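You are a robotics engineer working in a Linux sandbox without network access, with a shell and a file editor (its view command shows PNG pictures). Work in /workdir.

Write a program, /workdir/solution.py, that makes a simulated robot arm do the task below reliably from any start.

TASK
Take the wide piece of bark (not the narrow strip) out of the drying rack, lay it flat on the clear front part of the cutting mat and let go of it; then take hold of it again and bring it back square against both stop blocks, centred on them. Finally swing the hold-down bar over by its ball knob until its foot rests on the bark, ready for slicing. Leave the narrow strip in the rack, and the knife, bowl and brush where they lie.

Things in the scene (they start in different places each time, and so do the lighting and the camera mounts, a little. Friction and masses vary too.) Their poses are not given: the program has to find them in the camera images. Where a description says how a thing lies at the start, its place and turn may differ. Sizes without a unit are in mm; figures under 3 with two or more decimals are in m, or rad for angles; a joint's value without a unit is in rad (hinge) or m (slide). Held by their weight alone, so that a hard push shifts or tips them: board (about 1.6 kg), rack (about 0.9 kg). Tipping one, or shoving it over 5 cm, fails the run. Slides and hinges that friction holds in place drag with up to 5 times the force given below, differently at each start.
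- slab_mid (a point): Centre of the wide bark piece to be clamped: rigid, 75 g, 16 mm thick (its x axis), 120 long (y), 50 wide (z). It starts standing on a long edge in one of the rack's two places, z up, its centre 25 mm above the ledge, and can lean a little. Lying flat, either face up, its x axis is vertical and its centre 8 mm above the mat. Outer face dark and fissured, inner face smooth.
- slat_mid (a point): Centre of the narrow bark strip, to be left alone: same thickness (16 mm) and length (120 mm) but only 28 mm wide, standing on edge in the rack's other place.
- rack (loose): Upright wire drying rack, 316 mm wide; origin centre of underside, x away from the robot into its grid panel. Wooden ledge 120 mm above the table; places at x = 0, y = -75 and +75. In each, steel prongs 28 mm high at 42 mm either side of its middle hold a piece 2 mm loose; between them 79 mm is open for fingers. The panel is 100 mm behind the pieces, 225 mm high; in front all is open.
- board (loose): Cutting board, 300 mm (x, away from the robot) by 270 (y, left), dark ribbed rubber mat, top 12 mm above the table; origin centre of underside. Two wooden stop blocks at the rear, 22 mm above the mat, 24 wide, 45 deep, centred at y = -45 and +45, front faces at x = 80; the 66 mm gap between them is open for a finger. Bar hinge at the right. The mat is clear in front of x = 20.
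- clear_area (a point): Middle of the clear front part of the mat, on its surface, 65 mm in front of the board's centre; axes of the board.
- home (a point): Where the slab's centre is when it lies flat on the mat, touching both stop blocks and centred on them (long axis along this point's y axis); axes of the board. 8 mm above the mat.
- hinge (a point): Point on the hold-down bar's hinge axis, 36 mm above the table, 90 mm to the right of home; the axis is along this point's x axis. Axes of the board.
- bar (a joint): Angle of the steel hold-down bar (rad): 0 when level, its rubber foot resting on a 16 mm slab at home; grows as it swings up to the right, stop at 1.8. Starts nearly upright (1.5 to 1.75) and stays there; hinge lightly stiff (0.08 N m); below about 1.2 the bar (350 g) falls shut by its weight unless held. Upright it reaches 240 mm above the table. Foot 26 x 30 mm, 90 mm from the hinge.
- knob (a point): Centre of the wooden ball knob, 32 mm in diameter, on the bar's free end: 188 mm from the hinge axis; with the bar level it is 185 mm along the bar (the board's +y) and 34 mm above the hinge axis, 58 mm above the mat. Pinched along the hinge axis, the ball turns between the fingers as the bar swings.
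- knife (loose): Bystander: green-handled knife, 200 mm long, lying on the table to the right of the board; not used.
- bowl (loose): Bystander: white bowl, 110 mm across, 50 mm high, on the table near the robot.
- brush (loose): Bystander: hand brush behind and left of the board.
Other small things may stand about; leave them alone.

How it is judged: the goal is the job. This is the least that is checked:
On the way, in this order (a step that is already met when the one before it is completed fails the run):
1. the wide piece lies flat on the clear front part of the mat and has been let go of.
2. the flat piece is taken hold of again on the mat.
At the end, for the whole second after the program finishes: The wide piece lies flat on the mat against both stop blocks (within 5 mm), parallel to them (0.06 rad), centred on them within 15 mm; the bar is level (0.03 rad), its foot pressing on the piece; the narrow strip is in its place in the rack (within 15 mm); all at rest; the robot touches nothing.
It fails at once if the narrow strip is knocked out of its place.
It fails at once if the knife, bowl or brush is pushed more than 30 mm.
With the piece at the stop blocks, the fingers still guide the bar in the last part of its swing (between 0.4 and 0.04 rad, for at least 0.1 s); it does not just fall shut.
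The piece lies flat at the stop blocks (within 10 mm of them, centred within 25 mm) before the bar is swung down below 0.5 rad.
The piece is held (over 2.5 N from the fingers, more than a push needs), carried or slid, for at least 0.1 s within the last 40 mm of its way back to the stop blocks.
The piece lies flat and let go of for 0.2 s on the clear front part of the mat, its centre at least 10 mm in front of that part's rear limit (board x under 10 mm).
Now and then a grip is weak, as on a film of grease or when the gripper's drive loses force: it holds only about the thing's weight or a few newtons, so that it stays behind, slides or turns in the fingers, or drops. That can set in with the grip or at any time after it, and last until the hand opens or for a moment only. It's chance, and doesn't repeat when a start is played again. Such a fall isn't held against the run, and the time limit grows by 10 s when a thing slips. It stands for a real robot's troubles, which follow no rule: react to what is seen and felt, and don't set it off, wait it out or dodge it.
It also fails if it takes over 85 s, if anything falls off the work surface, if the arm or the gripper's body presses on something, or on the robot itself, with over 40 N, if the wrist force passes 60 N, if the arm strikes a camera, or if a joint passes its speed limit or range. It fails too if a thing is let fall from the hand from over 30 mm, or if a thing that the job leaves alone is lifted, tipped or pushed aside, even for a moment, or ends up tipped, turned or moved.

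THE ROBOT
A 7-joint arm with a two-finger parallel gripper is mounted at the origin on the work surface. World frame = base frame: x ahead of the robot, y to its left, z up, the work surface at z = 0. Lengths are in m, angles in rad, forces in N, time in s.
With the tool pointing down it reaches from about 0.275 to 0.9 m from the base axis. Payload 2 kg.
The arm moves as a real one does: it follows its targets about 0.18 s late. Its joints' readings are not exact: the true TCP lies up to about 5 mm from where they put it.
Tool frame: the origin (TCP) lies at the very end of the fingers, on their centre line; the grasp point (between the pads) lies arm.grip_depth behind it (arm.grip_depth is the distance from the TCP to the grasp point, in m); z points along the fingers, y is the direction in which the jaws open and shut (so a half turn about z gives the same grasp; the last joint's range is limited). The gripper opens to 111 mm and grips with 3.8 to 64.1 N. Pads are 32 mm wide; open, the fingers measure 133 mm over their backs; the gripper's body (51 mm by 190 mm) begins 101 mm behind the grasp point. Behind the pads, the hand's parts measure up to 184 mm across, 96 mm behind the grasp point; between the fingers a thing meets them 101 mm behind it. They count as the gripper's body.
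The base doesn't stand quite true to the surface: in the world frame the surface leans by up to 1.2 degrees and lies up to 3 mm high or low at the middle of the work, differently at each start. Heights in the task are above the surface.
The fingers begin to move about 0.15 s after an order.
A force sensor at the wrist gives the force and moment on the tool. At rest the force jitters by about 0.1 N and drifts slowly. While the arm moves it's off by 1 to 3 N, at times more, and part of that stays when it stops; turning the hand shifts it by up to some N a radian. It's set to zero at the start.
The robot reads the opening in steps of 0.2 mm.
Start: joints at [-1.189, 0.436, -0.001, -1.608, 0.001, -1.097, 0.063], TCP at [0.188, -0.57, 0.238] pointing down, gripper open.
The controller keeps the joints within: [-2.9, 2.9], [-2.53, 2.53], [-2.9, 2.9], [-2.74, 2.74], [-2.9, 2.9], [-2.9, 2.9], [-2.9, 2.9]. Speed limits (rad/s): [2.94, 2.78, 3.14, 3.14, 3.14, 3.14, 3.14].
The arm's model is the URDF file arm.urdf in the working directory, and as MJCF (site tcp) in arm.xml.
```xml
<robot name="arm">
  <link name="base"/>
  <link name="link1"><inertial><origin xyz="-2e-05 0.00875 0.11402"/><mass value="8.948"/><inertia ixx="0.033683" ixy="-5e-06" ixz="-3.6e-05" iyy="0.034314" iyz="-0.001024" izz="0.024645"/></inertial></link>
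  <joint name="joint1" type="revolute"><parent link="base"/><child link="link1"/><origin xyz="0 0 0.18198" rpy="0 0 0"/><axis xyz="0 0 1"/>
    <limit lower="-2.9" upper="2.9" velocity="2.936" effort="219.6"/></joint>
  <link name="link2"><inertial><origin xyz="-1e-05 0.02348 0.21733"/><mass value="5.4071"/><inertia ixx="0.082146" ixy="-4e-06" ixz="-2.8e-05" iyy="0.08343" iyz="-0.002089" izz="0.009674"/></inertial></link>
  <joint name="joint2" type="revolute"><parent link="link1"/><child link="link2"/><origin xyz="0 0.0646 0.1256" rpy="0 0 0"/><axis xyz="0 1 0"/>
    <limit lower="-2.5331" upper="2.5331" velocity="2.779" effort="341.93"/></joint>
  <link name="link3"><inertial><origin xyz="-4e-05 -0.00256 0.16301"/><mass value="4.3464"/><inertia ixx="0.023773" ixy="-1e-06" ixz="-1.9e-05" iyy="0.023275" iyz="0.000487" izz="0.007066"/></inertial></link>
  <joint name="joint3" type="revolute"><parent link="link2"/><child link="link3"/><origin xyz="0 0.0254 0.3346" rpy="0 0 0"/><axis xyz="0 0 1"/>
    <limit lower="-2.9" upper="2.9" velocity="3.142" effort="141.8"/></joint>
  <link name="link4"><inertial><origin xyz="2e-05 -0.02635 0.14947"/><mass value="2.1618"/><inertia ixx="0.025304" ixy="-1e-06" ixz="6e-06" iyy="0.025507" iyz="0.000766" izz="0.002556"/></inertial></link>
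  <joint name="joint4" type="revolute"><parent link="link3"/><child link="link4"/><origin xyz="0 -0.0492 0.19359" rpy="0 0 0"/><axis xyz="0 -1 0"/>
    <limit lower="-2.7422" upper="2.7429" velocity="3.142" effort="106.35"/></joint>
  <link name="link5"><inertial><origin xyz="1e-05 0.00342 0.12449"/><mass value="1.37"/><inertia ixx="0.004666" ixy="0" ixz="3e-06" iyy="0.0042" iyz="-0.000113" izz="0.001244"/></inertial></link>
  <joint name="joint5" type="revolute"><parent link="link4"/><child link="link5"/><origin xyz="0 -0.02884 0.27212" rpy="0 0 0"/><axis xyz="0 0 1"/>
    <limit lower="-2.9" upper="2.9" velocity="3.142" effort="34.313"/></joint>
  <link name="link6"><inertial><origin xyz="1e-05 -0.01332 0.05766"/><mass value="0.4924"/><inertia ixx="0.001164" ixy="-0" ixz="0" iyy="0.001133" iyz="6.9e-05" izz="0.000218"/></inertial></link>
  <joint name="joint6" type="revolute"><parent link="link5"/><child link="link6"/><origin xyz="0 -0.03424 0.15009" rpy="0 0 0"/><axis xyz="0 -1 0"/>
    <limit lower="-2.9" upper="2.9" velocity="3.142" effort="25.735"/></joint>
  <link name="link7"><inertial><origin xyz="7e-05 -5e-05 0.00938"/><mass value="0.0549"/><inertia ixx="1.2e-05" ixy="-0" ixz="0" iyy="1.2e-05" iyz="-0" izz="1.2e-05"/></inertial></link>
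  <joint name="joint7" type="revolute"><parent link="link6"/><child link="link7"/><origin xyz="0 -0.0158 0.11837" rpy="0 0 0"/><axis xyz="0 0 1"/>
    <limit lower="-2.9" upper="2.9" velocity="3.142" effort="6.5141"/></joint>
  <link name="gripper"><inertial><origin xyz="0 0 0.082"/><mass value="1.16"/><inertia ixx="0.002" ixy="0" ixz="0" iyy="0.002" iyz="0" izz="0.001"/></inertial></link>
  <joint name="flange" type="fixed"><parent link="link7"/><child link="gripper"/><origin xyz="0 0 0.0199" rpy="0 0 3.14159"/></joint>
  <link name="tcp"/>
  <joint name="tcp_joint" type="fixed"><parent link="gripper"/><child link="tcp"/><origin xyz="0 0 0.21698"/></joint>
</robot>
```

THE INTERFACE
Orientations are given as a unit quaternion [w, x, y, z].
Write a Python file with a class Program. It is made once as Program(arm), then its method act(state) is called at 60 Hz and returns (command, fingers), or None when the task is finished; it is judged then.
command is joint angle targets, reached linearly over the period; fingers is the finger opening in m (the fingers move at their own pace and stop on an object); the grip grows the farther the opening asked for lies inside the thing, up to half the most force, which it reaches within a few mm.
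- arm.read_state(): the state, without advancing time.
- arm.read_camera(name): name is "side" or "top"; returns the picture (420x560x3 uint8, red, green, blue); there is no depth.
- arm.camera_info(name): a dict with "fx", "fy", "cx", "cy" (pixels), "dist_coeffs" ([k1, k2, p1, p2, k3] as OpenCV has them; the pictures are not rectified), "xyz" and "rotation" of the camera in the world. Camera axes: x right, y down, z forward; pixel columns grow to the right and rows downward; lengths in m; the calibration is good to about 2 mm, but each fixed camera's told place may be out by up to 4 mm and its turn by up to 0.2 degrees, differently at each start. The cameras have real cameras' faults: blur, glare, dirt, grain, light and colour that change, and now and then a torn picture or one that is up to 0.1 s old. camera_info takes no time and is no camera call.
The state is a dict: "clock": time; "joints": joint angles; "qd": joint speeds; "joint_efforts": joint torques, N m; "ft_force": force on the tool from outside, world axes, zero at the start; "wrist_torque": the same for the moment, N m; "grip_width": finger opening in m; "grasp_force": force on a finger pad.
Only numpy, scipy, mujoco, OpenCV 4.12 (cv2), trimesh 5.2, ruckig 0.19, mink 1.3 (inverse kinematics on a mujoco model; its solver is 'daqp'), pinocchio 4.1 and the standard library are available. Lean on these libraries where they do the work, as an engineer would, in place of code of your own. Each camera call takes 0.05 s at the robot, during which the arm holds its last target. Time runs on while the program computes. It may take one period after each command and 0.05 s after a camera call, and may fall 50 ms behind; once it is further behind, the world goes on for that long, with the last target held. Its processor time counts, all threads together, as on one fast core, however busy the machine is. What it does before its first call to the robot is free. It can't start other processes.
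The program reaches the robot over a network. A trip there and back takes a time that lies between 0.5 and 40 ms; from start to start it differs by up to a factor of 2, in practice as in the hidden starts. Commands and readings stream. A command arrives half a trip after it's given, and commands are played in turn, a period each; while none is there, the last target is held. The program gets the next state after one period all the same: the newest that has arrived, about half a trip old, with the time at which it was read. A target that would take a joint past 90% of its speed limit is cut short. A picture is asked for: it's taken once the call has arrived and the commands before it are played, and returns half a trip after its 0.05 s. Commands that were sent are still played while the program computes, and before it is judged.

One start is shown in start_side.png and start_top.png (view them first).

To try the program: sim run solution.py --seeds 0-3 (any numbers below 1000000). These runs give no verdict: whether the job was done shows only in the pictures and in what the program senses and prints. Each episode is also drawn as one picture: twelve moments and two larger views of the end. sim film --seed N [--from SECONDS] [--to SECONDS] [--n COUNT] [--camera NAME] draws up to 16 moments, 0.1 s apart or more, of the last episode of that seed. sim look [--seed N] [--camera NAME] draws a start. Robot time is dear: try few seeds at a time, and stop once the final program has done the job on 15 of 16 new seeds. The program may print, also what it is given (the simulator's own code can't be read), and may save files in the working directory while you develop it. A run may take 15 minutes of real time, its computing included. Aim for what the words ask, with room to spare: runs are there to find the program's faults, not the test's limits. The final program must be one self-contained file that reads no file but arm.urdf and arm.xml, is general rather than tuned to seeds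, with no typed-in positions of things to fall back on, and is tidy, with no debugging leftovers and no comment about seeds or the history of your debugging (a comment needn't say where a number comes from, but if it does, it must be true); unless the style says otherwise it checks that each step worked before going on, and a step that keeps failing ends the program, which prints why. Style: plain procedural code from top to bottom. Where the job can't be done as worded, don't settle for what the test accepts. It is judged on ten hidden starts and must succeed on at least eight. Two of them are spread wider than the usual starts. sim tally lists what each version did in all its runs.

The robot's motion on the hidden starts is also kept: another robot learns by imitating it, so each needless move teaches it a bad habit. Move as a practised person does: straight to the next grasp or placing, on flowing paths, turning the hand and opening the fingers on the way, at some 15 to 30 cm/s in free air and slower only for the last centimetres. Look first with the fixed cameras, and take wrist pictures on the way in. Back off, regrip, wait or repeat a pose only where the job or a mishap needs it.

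View /workdir/start_side.png

View /workdir/start_top.png

```bash
cd /workdir; ls -la; cat arm.xml; sim --help; nproc; which python python3
```

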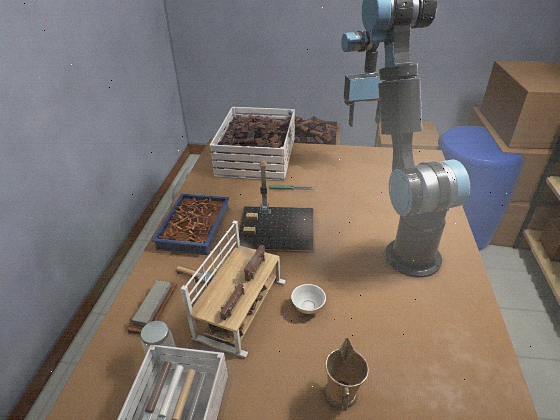

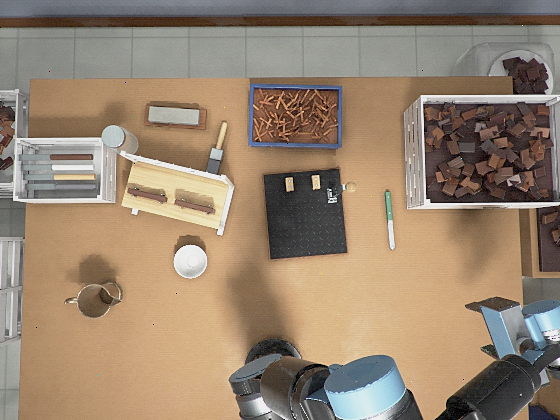

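```text
total 848
drwxr-xr-x  3 agent agent   4096 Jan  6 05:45 .
drwxr-xr-x 23 root  root    4096 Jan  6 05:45 ..
-rw-r--r--  1 agent agent   3482 Jan  1  1970 arm.urdf
-rw-r--r--  1 agent agent   2414 Jan  1  1970 arm.xml
drwxr-xr-x  2 agent agent   4096 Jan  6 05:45 pics
-rw-r--r--  1 agent agent 432457 Jan  1  1970 start_side.png
-rw-r--r--  1 agent agent 413405 Jan  1  1970 start_top.png
<mujoco model="arm">
  <compiler angle="radian" eulerseq="XYZ"/>
  <worldbody>
    <body name="link1" pos="0 0 0.18198" euler="0 0 0">
      <joint name="joint1" axis="0 0 1" range="-2.9 2.9" armature="11"/>
      <inertial pos="-2e-05 0.00875 0.11402" mass="8.948" fullinertia="0.033683 0.034314 0.024645 -5e-06 -3.6e-05 -0.001024"/>
      <body name="link2" pos="0 0.0646 0.1256" euler="0 0 0">
        <joint name="joint2" axis="0 1 0" range="-2.5331 2.5331" armature="19.1"/>
        <inertial pos="-1e-05 0.02348 0.21733" mass="5.4071" fullinertia="0.082146 0.08343 0.009674 -4e-06 -2.8e-05 -0.002089"/>
        <body name="link3" pos="0 0.0254 0.3346" euler="0 0 0">
          <joint name="joint3" axis="0 0 1" range="-2.9 2.9" armature="3.89"/>
          <inertial pos="-4e-05 -0.00256 0.16301" mass="4.3464" fullinertia="0.023773 0.023275 0.007066 -1e-06 -1.9e-05 0.000487"/>
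          <body name="link4" pos="0 -0.0492 0.19359" euler="0 0 0">
            <joint name="joint4" axis="0 -1 0" range="-2.7422 2.7429" armature="2.25"/>
            <inertial pos="2e-05 -0.02635 0.14947" mass="2.1618" fullinertia="0.025304 0.025507 0.002556 -1e-06 6e-06 0.000766"/>
            <body name="link5" pos="0 -0.02884 0.27212" euler="0 0 0">
              <joint name="joint5" axis="0 0 1" range="-2.9 2.9" armature="0.246"/>
              <inertial pos="1e-05 0.00342 0.12449" mass="1.37" fullinertia="0.004666 0.0042 0.001244 0 3e-06 -0.000113"/>
              <body name="link6" pos="0 -0.03424 0.15009" euler="0 0 0">
                <joint name="joint6" axis="0 -1 0" range="-2.9 2.9" armature="0.24"/>
                <inertial pos="1e-05 -0.01332 0.05766" mass="0.4924" fullinertia="0.001164 0.001133 0.000218 -0 0 6.9e-05"/>
                <body name="link7" pos="0 -0.0158 0.11837" euler="0 0 0">
                  <joint name="joint7" axis="0 0 1" range="-2.9 2.9" armature="0.0138"/>
                  <inertial pos="7e-05 -5e-05 0.00938" mass="0.0549" fullinertia="1.2e-05 1.2e-05 1.2e-05 -0 0 -0"/>
                  <body name="gripper" pos="0 0 0.0199" euler="0 0 3.14159">
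                    <inertial pos="0 0 0.082" mass="1.16" diaginertia="0.002 0.002 0.001"/>
                    <site name="tcp" pos="0 0 0.21698"/>
                  </body>
                </body>
              </body>
            </body>
          </body>
        </body>
      </body>
    </body>
  </worldbody>
</mujoco>usage: sim [-h] {run,look,film,tally} ...

positional arguments:
  {run,look,film,tally}

options:
  -h, --help            show this help message and exit
4
/bin/python
/bin/python3
```

```bash
cd /workdir; for c in run look film tally; do sim $c --help; done; ls pics
cat > probe.py <<'E'
import numpy as np, cv2, pickle, time, os
class Program:
    def __init__(s, arm):
        s.arm=arm
        print([a for a in dir(arm) if not a.startswith('_')], arm.grip_depth)
    def act(s, st):
        d={'st':st}
        for c in ('top','side'):
            d[c]=[s.arm.read_camera(c) for i in range(5)]
            d[c+'_info']=s.arm.camera_info(c)
            print(d[c+'_info'])
        print(st)
        os.makedirs('data',exist_ok=True)
        n=len(os.listdir('data'))
        pickle.dump(d,open('data/%d_%d.pkl'%(n,os.getpid()),'wb'))
        return None
E
time sim run probe.py --seeds 0; ls data pics
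```

```text
usage: sim run [-h] [--seeds SEEDS] [--film] program

positional arguments:
  program

options:
  -h, --help     show this help message and exit
  --seeds SEEDS
  --film
usage: sim look [-h] [--seed SEED] [--camera CAMERA]

options:
  -h, --help       show this help message and exit
  --seed SEED
  --camera CAMERA
usage: sim film [-h] [--seed SEED] [--from START] [--to STOP] [--n N]
                [--camera CAMERA]

options:
  -h, --help       show this help message and exit
  --seed SEED
  --from START
  --to STOP
  --n N
  --camera CAMERA
usage: sim tally [-h] [program]

positional arguments:
  program

options:
  -h, --help  show this help message and exit
seed 0: ran (2.01 s)
  peaks (forces smoothed over 0.04 s; joint_speed as a share of its limit): {'wrist_N': 0.02, 'joint_speed': 0.0}
  printed:
    ['IKError', 'camera_info', 'grip_depth', 'read_camera', 'read_state'] 0.0115
    {'fx': 404.09250000000003, 'fy': 404.09250000000003, 'cx': 279.5, 'cy': 209.5, 'dist_coeffs': array([-0.,  0.,  0.,  0.,  0.]), 'xyz': array([ 0.42555705, -0.03365245,  1.36580495]), 'rotation': array([ 0.02762711, -0.70446364,  0.70887943, -0.02139339])}
    {'fx': 405.2241666666667, 'fy': 405.0491666666667, 'cx': 279.6808333333333, 'cy': 214.36499999999998, 'dist_coeffs': array([-7.390e-03, -5.318e-02, -5.800e-04,  2.000e-05,  3.621e-02]), 'xyz': array([0.3268507 , 1.10072582, 1.03440163]), 'rotation': array([ 0.03193572, -0.08100638,  0.89486438, -0.43776229])}
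    {'clock': 0.0, 'joints': array([-1.18860939e+00,  4.36952512e-01, -1.10397897e-03, -1.60900659e+00,
            7.23693515e-04, -1.09718017e+00,  6.30287842e-02]), 'qd': array([-1.63029870e-03, -6.48802410e-04, -1.25523648e-03, -4.77358515e-05,
            9.45197658e-04,  2.05233298e-03,  3.30298191e-05]), 'joint_efforts': array([-2.32860074e-01, -3.84923616e+01, -2.03958832e+00,  1.40614328e+01,
           -7.18390739e-01,  5.37663734e-02,  4.99377055e-03]), 'ft_force': array([0., 0., 0.]), 'wrist_torque': array([-0.00169411, -0.00109581, -0.0025482 ]), 'grasp_force': 0.0, 'grip_width': 0.11123999999999999}
1 run
data:
0_948.pkl

pics:

real	0m7.069s
user	0m0.039s
sys	0m0.004s
```

```bash
cd /workdir; sed -i '/print(/d' probe.py; time sim run probe.py --seeds 1-15 | grep -v peaks; ls -la --time-style=full-iso data pics; sim look --seed 1; ls pics; sim tally
```

```text
seed 1: ran (2.04 s)
seed 2: ran (1.95 s)
seed 3: ran (1.97 s)
seed 4: ran (1.94 s)
seed 5: ran (1.99 s)
seed 6: ran (2.03 s)
seed 7: ran (2.0 s)
seed 8: ran (2.02 s)
seed 9: ran (1.98 s)
seed 10: ran (1.96 s)
seed 11: ran (2.02 s)
seed 12: ran (1.95 s)
seed 13: ran (2.03 s)
seed 14: ran (1.98 s)
seed 15: ran (1.97 s)
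15 run
data:
total 110344
drwxr-xr-x 2 agent agent    4096 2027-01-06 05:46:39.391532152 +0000 .
drwxr-xr-x 4 agent agent    4096 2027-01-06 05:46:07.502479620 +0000 ..
-rw-r--r-- 1 agent agent 7057692 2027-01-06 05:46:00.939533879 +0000 0_948.pkl
-rw-r--r-- 1 agent agent 7057692 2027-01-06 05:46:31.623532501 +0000 10_5575.pkl
-rw-r--r-- 1 agent agent 7057692 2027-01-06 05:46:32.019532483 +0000 11_5569.pkl
-rw-r--r-- 1 agent agent 7057692 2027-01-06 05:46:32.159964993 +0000 12_5572.pkl
-rw-r--r-- 1 agent agent 7057692 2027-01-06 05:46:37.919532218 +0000 13_7542.pkl
-rw-r--r-- 1 agent agent 7057692 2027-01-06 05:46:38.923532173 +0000 14_7545.pkl
-rw-r--r-- 1 agent agent 7057692 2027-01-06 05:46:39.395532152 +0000 15_7548.pkl
-rw-r--r-- 1 agent agent 7057692 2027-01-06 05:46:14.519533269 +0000 1_1518.pkl
-rw-r--r-- 1 agent agent 7057692 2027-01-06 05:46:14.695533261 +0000 2_1515.pkl
-rw-r--r-- 1 agent agent 7057692 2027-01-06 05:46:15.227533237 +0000 3_1521.pkl
-rw-r--r-- 1 agent agent 7057692 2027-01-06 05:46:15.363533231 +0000 4_1516.pkl
-rw-r--r-- 1 agent agent 7057692 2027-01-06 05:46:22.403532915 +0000 5_3543.pkl
-rw-r--r-- 1 agent agent 7057692 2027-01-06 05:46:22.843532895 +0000 6_3540.pkl
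-rw-r--r-- 1 agent agent 7057692 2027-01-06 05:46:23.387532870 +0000 7_3546.pkl
-rw-r--r-- 1 agent agent 7057692 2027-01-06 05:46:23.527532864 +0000 8_3549.pkl
-rw-r--r-- 1 agent agent 7057692 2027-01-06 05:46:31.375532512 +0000 9_5539.pkl

pics:
total 8
drwxr-xr-x 2 agent agent 4096 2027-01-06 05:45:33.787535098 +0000 .
drwxr-xr-x 4 agent agent 4096 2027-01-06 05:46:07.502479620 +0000 ..
picture: /workdir/pics/look_1.png
look_1.png
version 1, probe.py: 1 runs, on seeds 0; peak wrist force 0 N, highest fall 0 mm, largest shift of a thing to be left alone 0 mm
version 2, probe.py: 15 runs, on seeds 1-15; peak wrist force 0 N, highest fall 0 mm, largest shift of a thing to be left alone 0 mm
The program as it stands hasn't run.

real	0m32.514s
user	0m0.038s
sys	0m0.004s
```

```bash
cd /workdir; cat > util.py <<'E'
import pickle,glob,numpy as np,cv2
def load(n): return pickle.load(open(glob.glob('data/%d_*.pkl'%n)[0],'rb'))
E
python - <<'E'
from util import *
for c in ('top','side'):
    ims=[load(i)[c][0] for i in range(16)]
    for k in range(2):
        m=np.vstack([np.hstack(ims[k*8+j*3:k*8+j*3+3] if j<2 else ims[k*8+6:k*8+8]+[ims[0]*0]) for j in range(3)])
        cv2.imwrite(f'pics/m_{c}{k}.png',m[...,::-1])
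for i in range(16):
    d=load(i); print(d['top_info']['xyz'].round(3),d['side_info']['xyz'].round(3),d['top_info']['fx'],d['top_info']['dist_coeffs'])
E
```

View /workdir/pics/m_top0.png

View /workdir/pics/m_top1.png

View /workdir/pics/m_side0.png

View /workdir/pics/look_1.png

```text
[ 0.426 -0.034  1.366] [0.327 1.101 1.034] 404.09250000000003 [-0.  0.  0.  0.  0.]
[ 0.427 -0.017  1.394] [0.354 1.104 1.049] 404.09250000000003 [-0.  0.  0.  0.  0.]
[ 0.415 -0.01   1.388] [0.318 1.115 1.069] 404.09250000000003 [-0.  0.  0.  0.  0.]
[ 0.405 -0.016  1.386] [0.286 1.128 1.019] 404.09250000000003 [-0.  0.  0.  0.  0.]
[ 0.433 -0.007  1.387] [0.343 1.128 1.035] 404.09250000000003 [-0.  0.  0.  0.  0.]
[ 0.467 -0.027  1.381] [0.342 1.107 1.04 ] 404.09250000000003 [-0.  0.  0.  0.  0.]
[ 0.419 -0.02   1.376] [0.311 1.106 1.056] 404.09250000000003 [-0.  0.  0.  0.  0.]
[ 0.395 -0.039  1.37 ] [0.299 1.09  1.056] 404.09250000000003 [-0.  0.  0.  0.  0.]
[0.451 0.004 1.38 ] [0.349 1.117 1.055] 404.09250000000003 [-0.  0.  0.  0.  0.]
[0.437 0.    1.39 ] [0.354 1.135 1.036] 404.09250000000003 [-0.  0.  0.  0.  0.]
[0.412 0.012 1.379] [0.296 1.14  1.038] 404.09250000000003 [-0.  0.  0.  0.  0.]
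[ 0.465 -0.027  1.398] [0.358 1.121 1.069] 404.09250000000003 [-0.  0.  0.  0.  0.]
[ 0.406 -0.007  1.392] [0.324 1.117 1.048] 404.09250000000003 [-0.  0.  0.  0.  0.]
[ 0.46  -0.019  1.392] [0.325 1.113 1.056] 404.09250000000003 [-0.  0.  0.  0.  0.]
[0.428 0.    1.382] [0.308 1.117 1.027] 404.09250000000003 [-0.  0.  0.  0.  0.]
[ 0.41  -0.025  1.387] [0.318 1.106 1.063] 404.09250000000003 [-0.  0.  0.  0.  0.]
```

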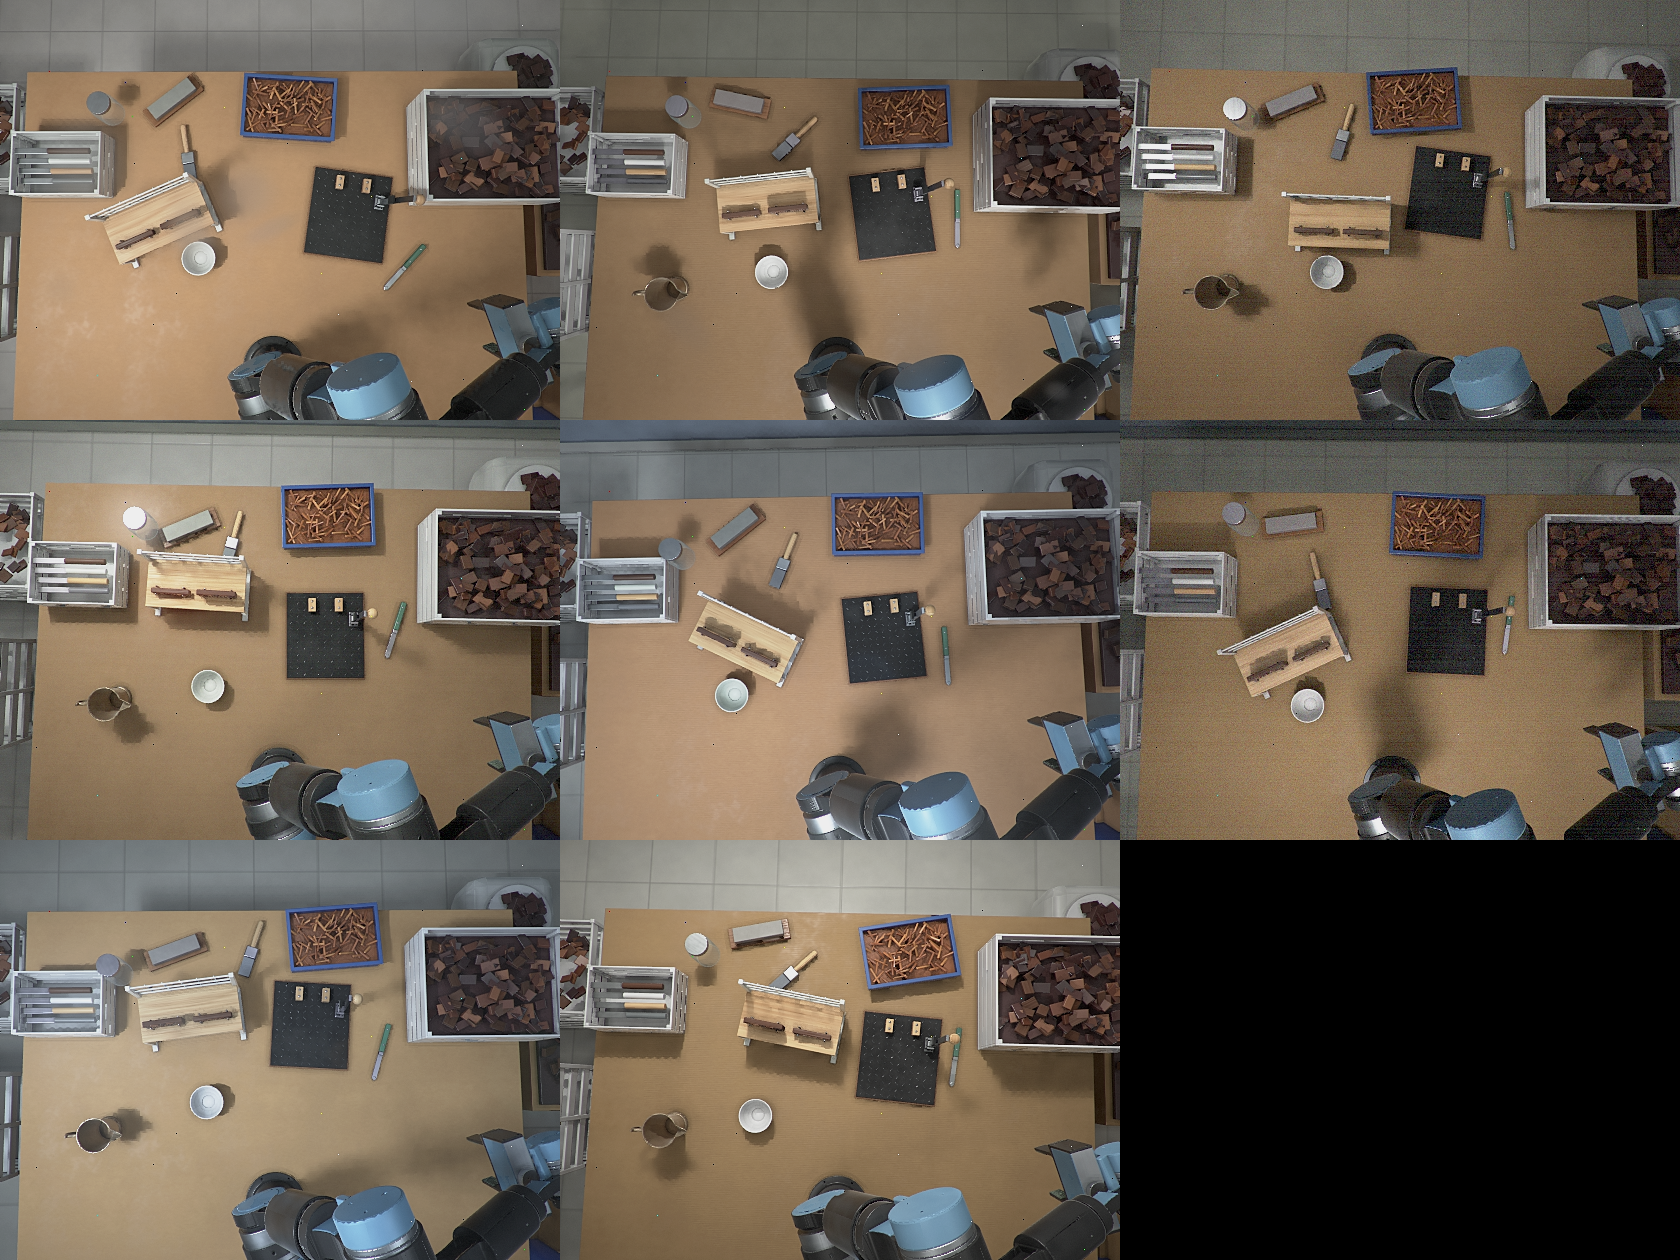

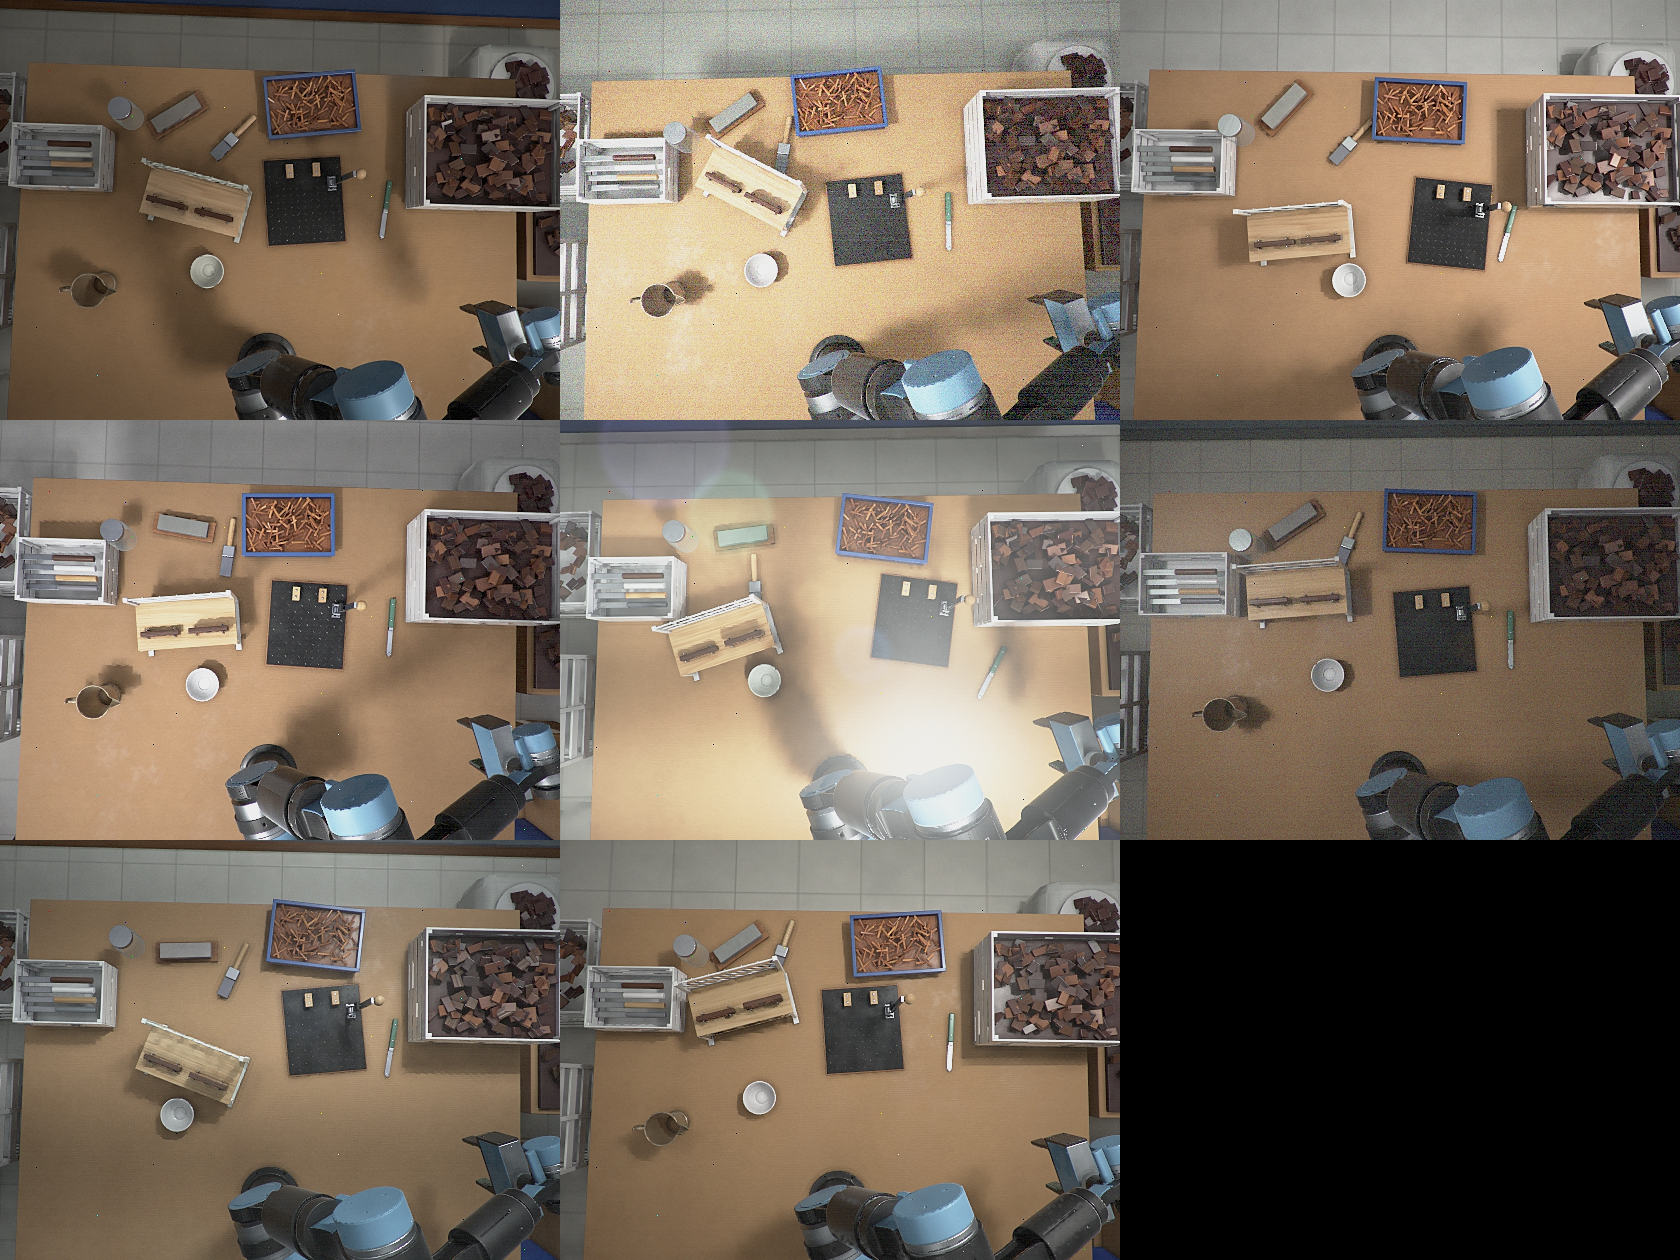

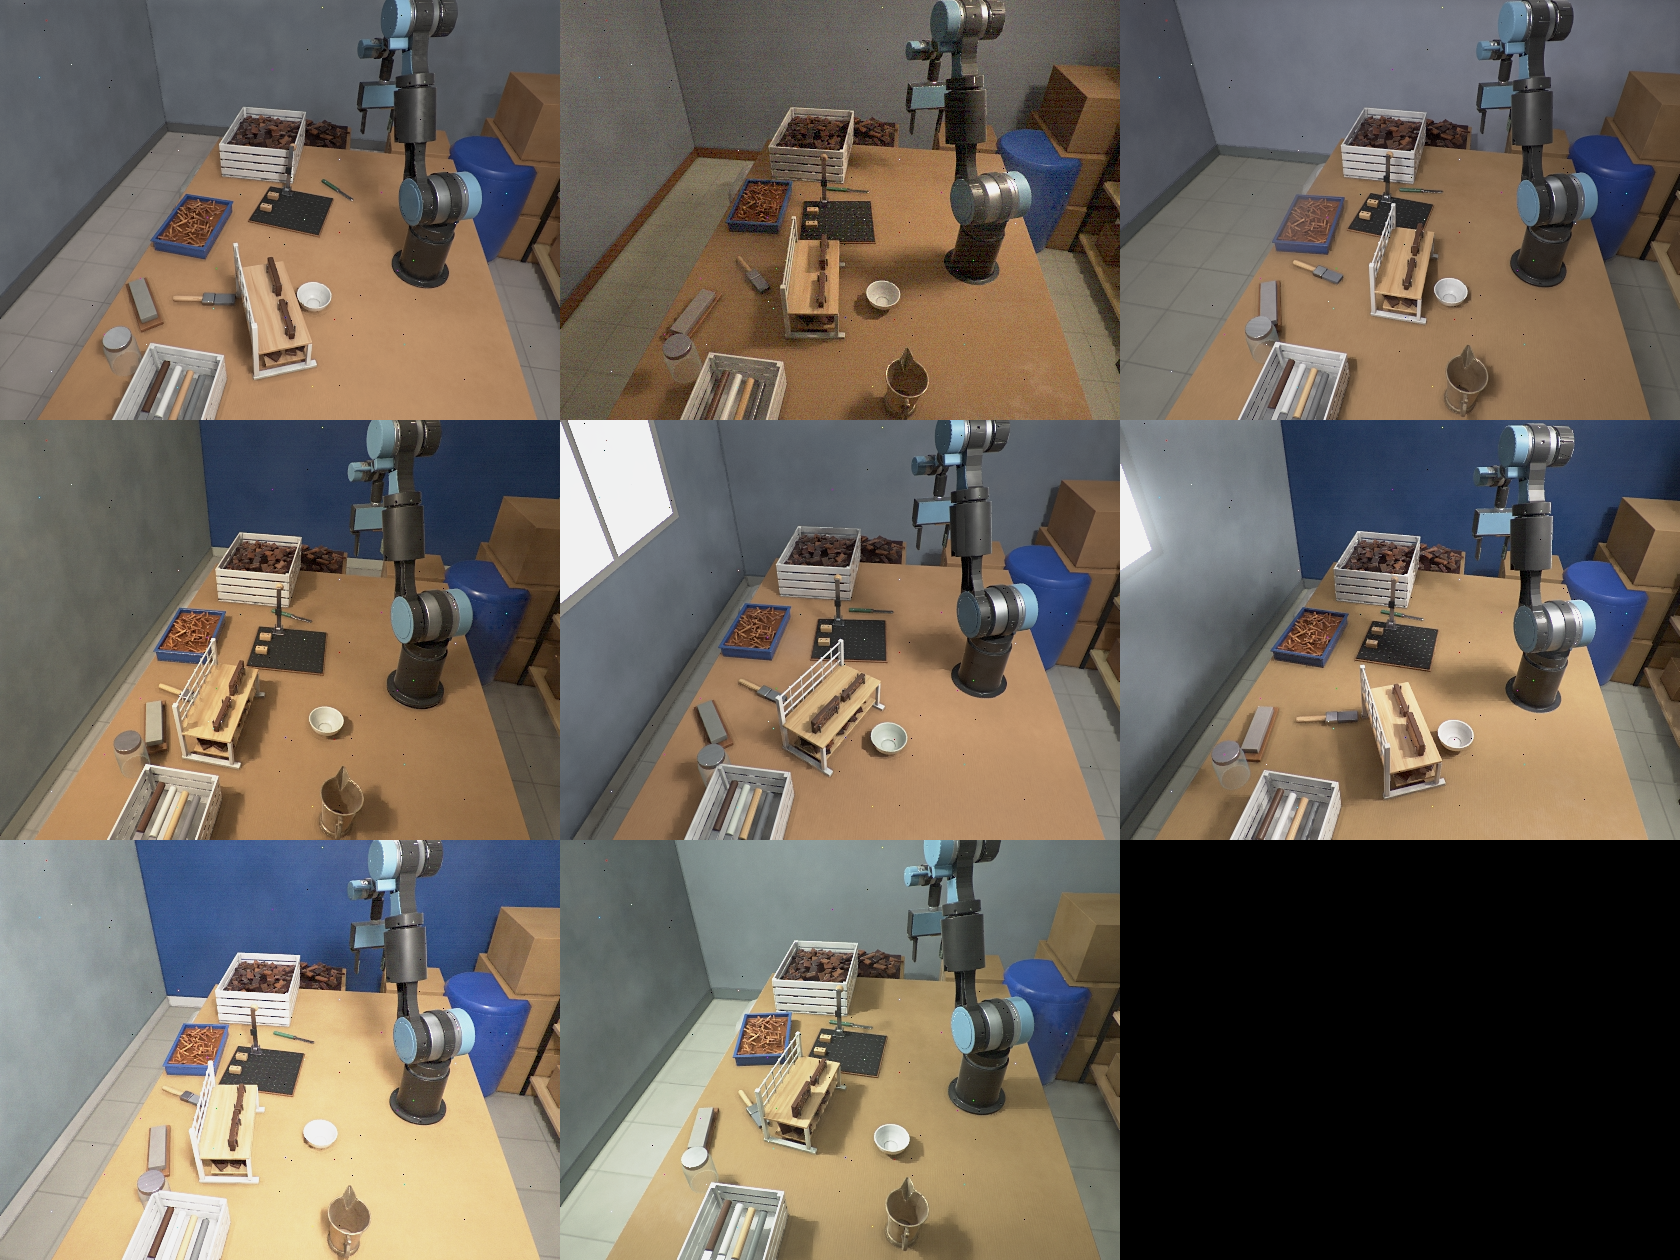

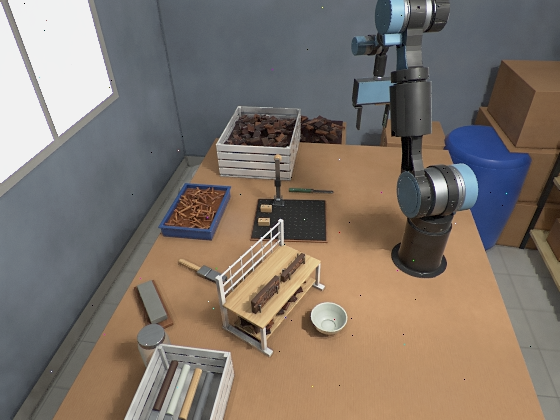

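```bash
cd /workdir; python - <<'E'
from util import *
def z(n,c,x,y,w,h,s=6):
    im=np.median(load(n)[c],0).astype(np.uint8)
    return cv2.resize(im[y:y+h,x:x+w],None,fx=s,fy=s,interpolation=cv2.INTER_CUBIC)
a=np.hstack([z(0,'top',75,160,150,120),z(0,'top',290,155,150,120)])
b=np.hstack([z(0,'side',200,240,150,145),z(0,'side',220,115,150,145)])
cv2.imwrite('pics/z.png',np.vstack([a,b])[...,::-1])
a=np.hstack([z(3,'top',120,100,150,120),z(3,'top',260,155,150,120)])
b=np.hstack([z(3,'side',150,210,150,145),z(3,'side',210,135,150,145)])
cv2.imwrite('pics/z2.png',np.vstack([a,b])[...,::-1])
E
```

View /workdir/pics/z.png

View /workdir/pics/z2.png

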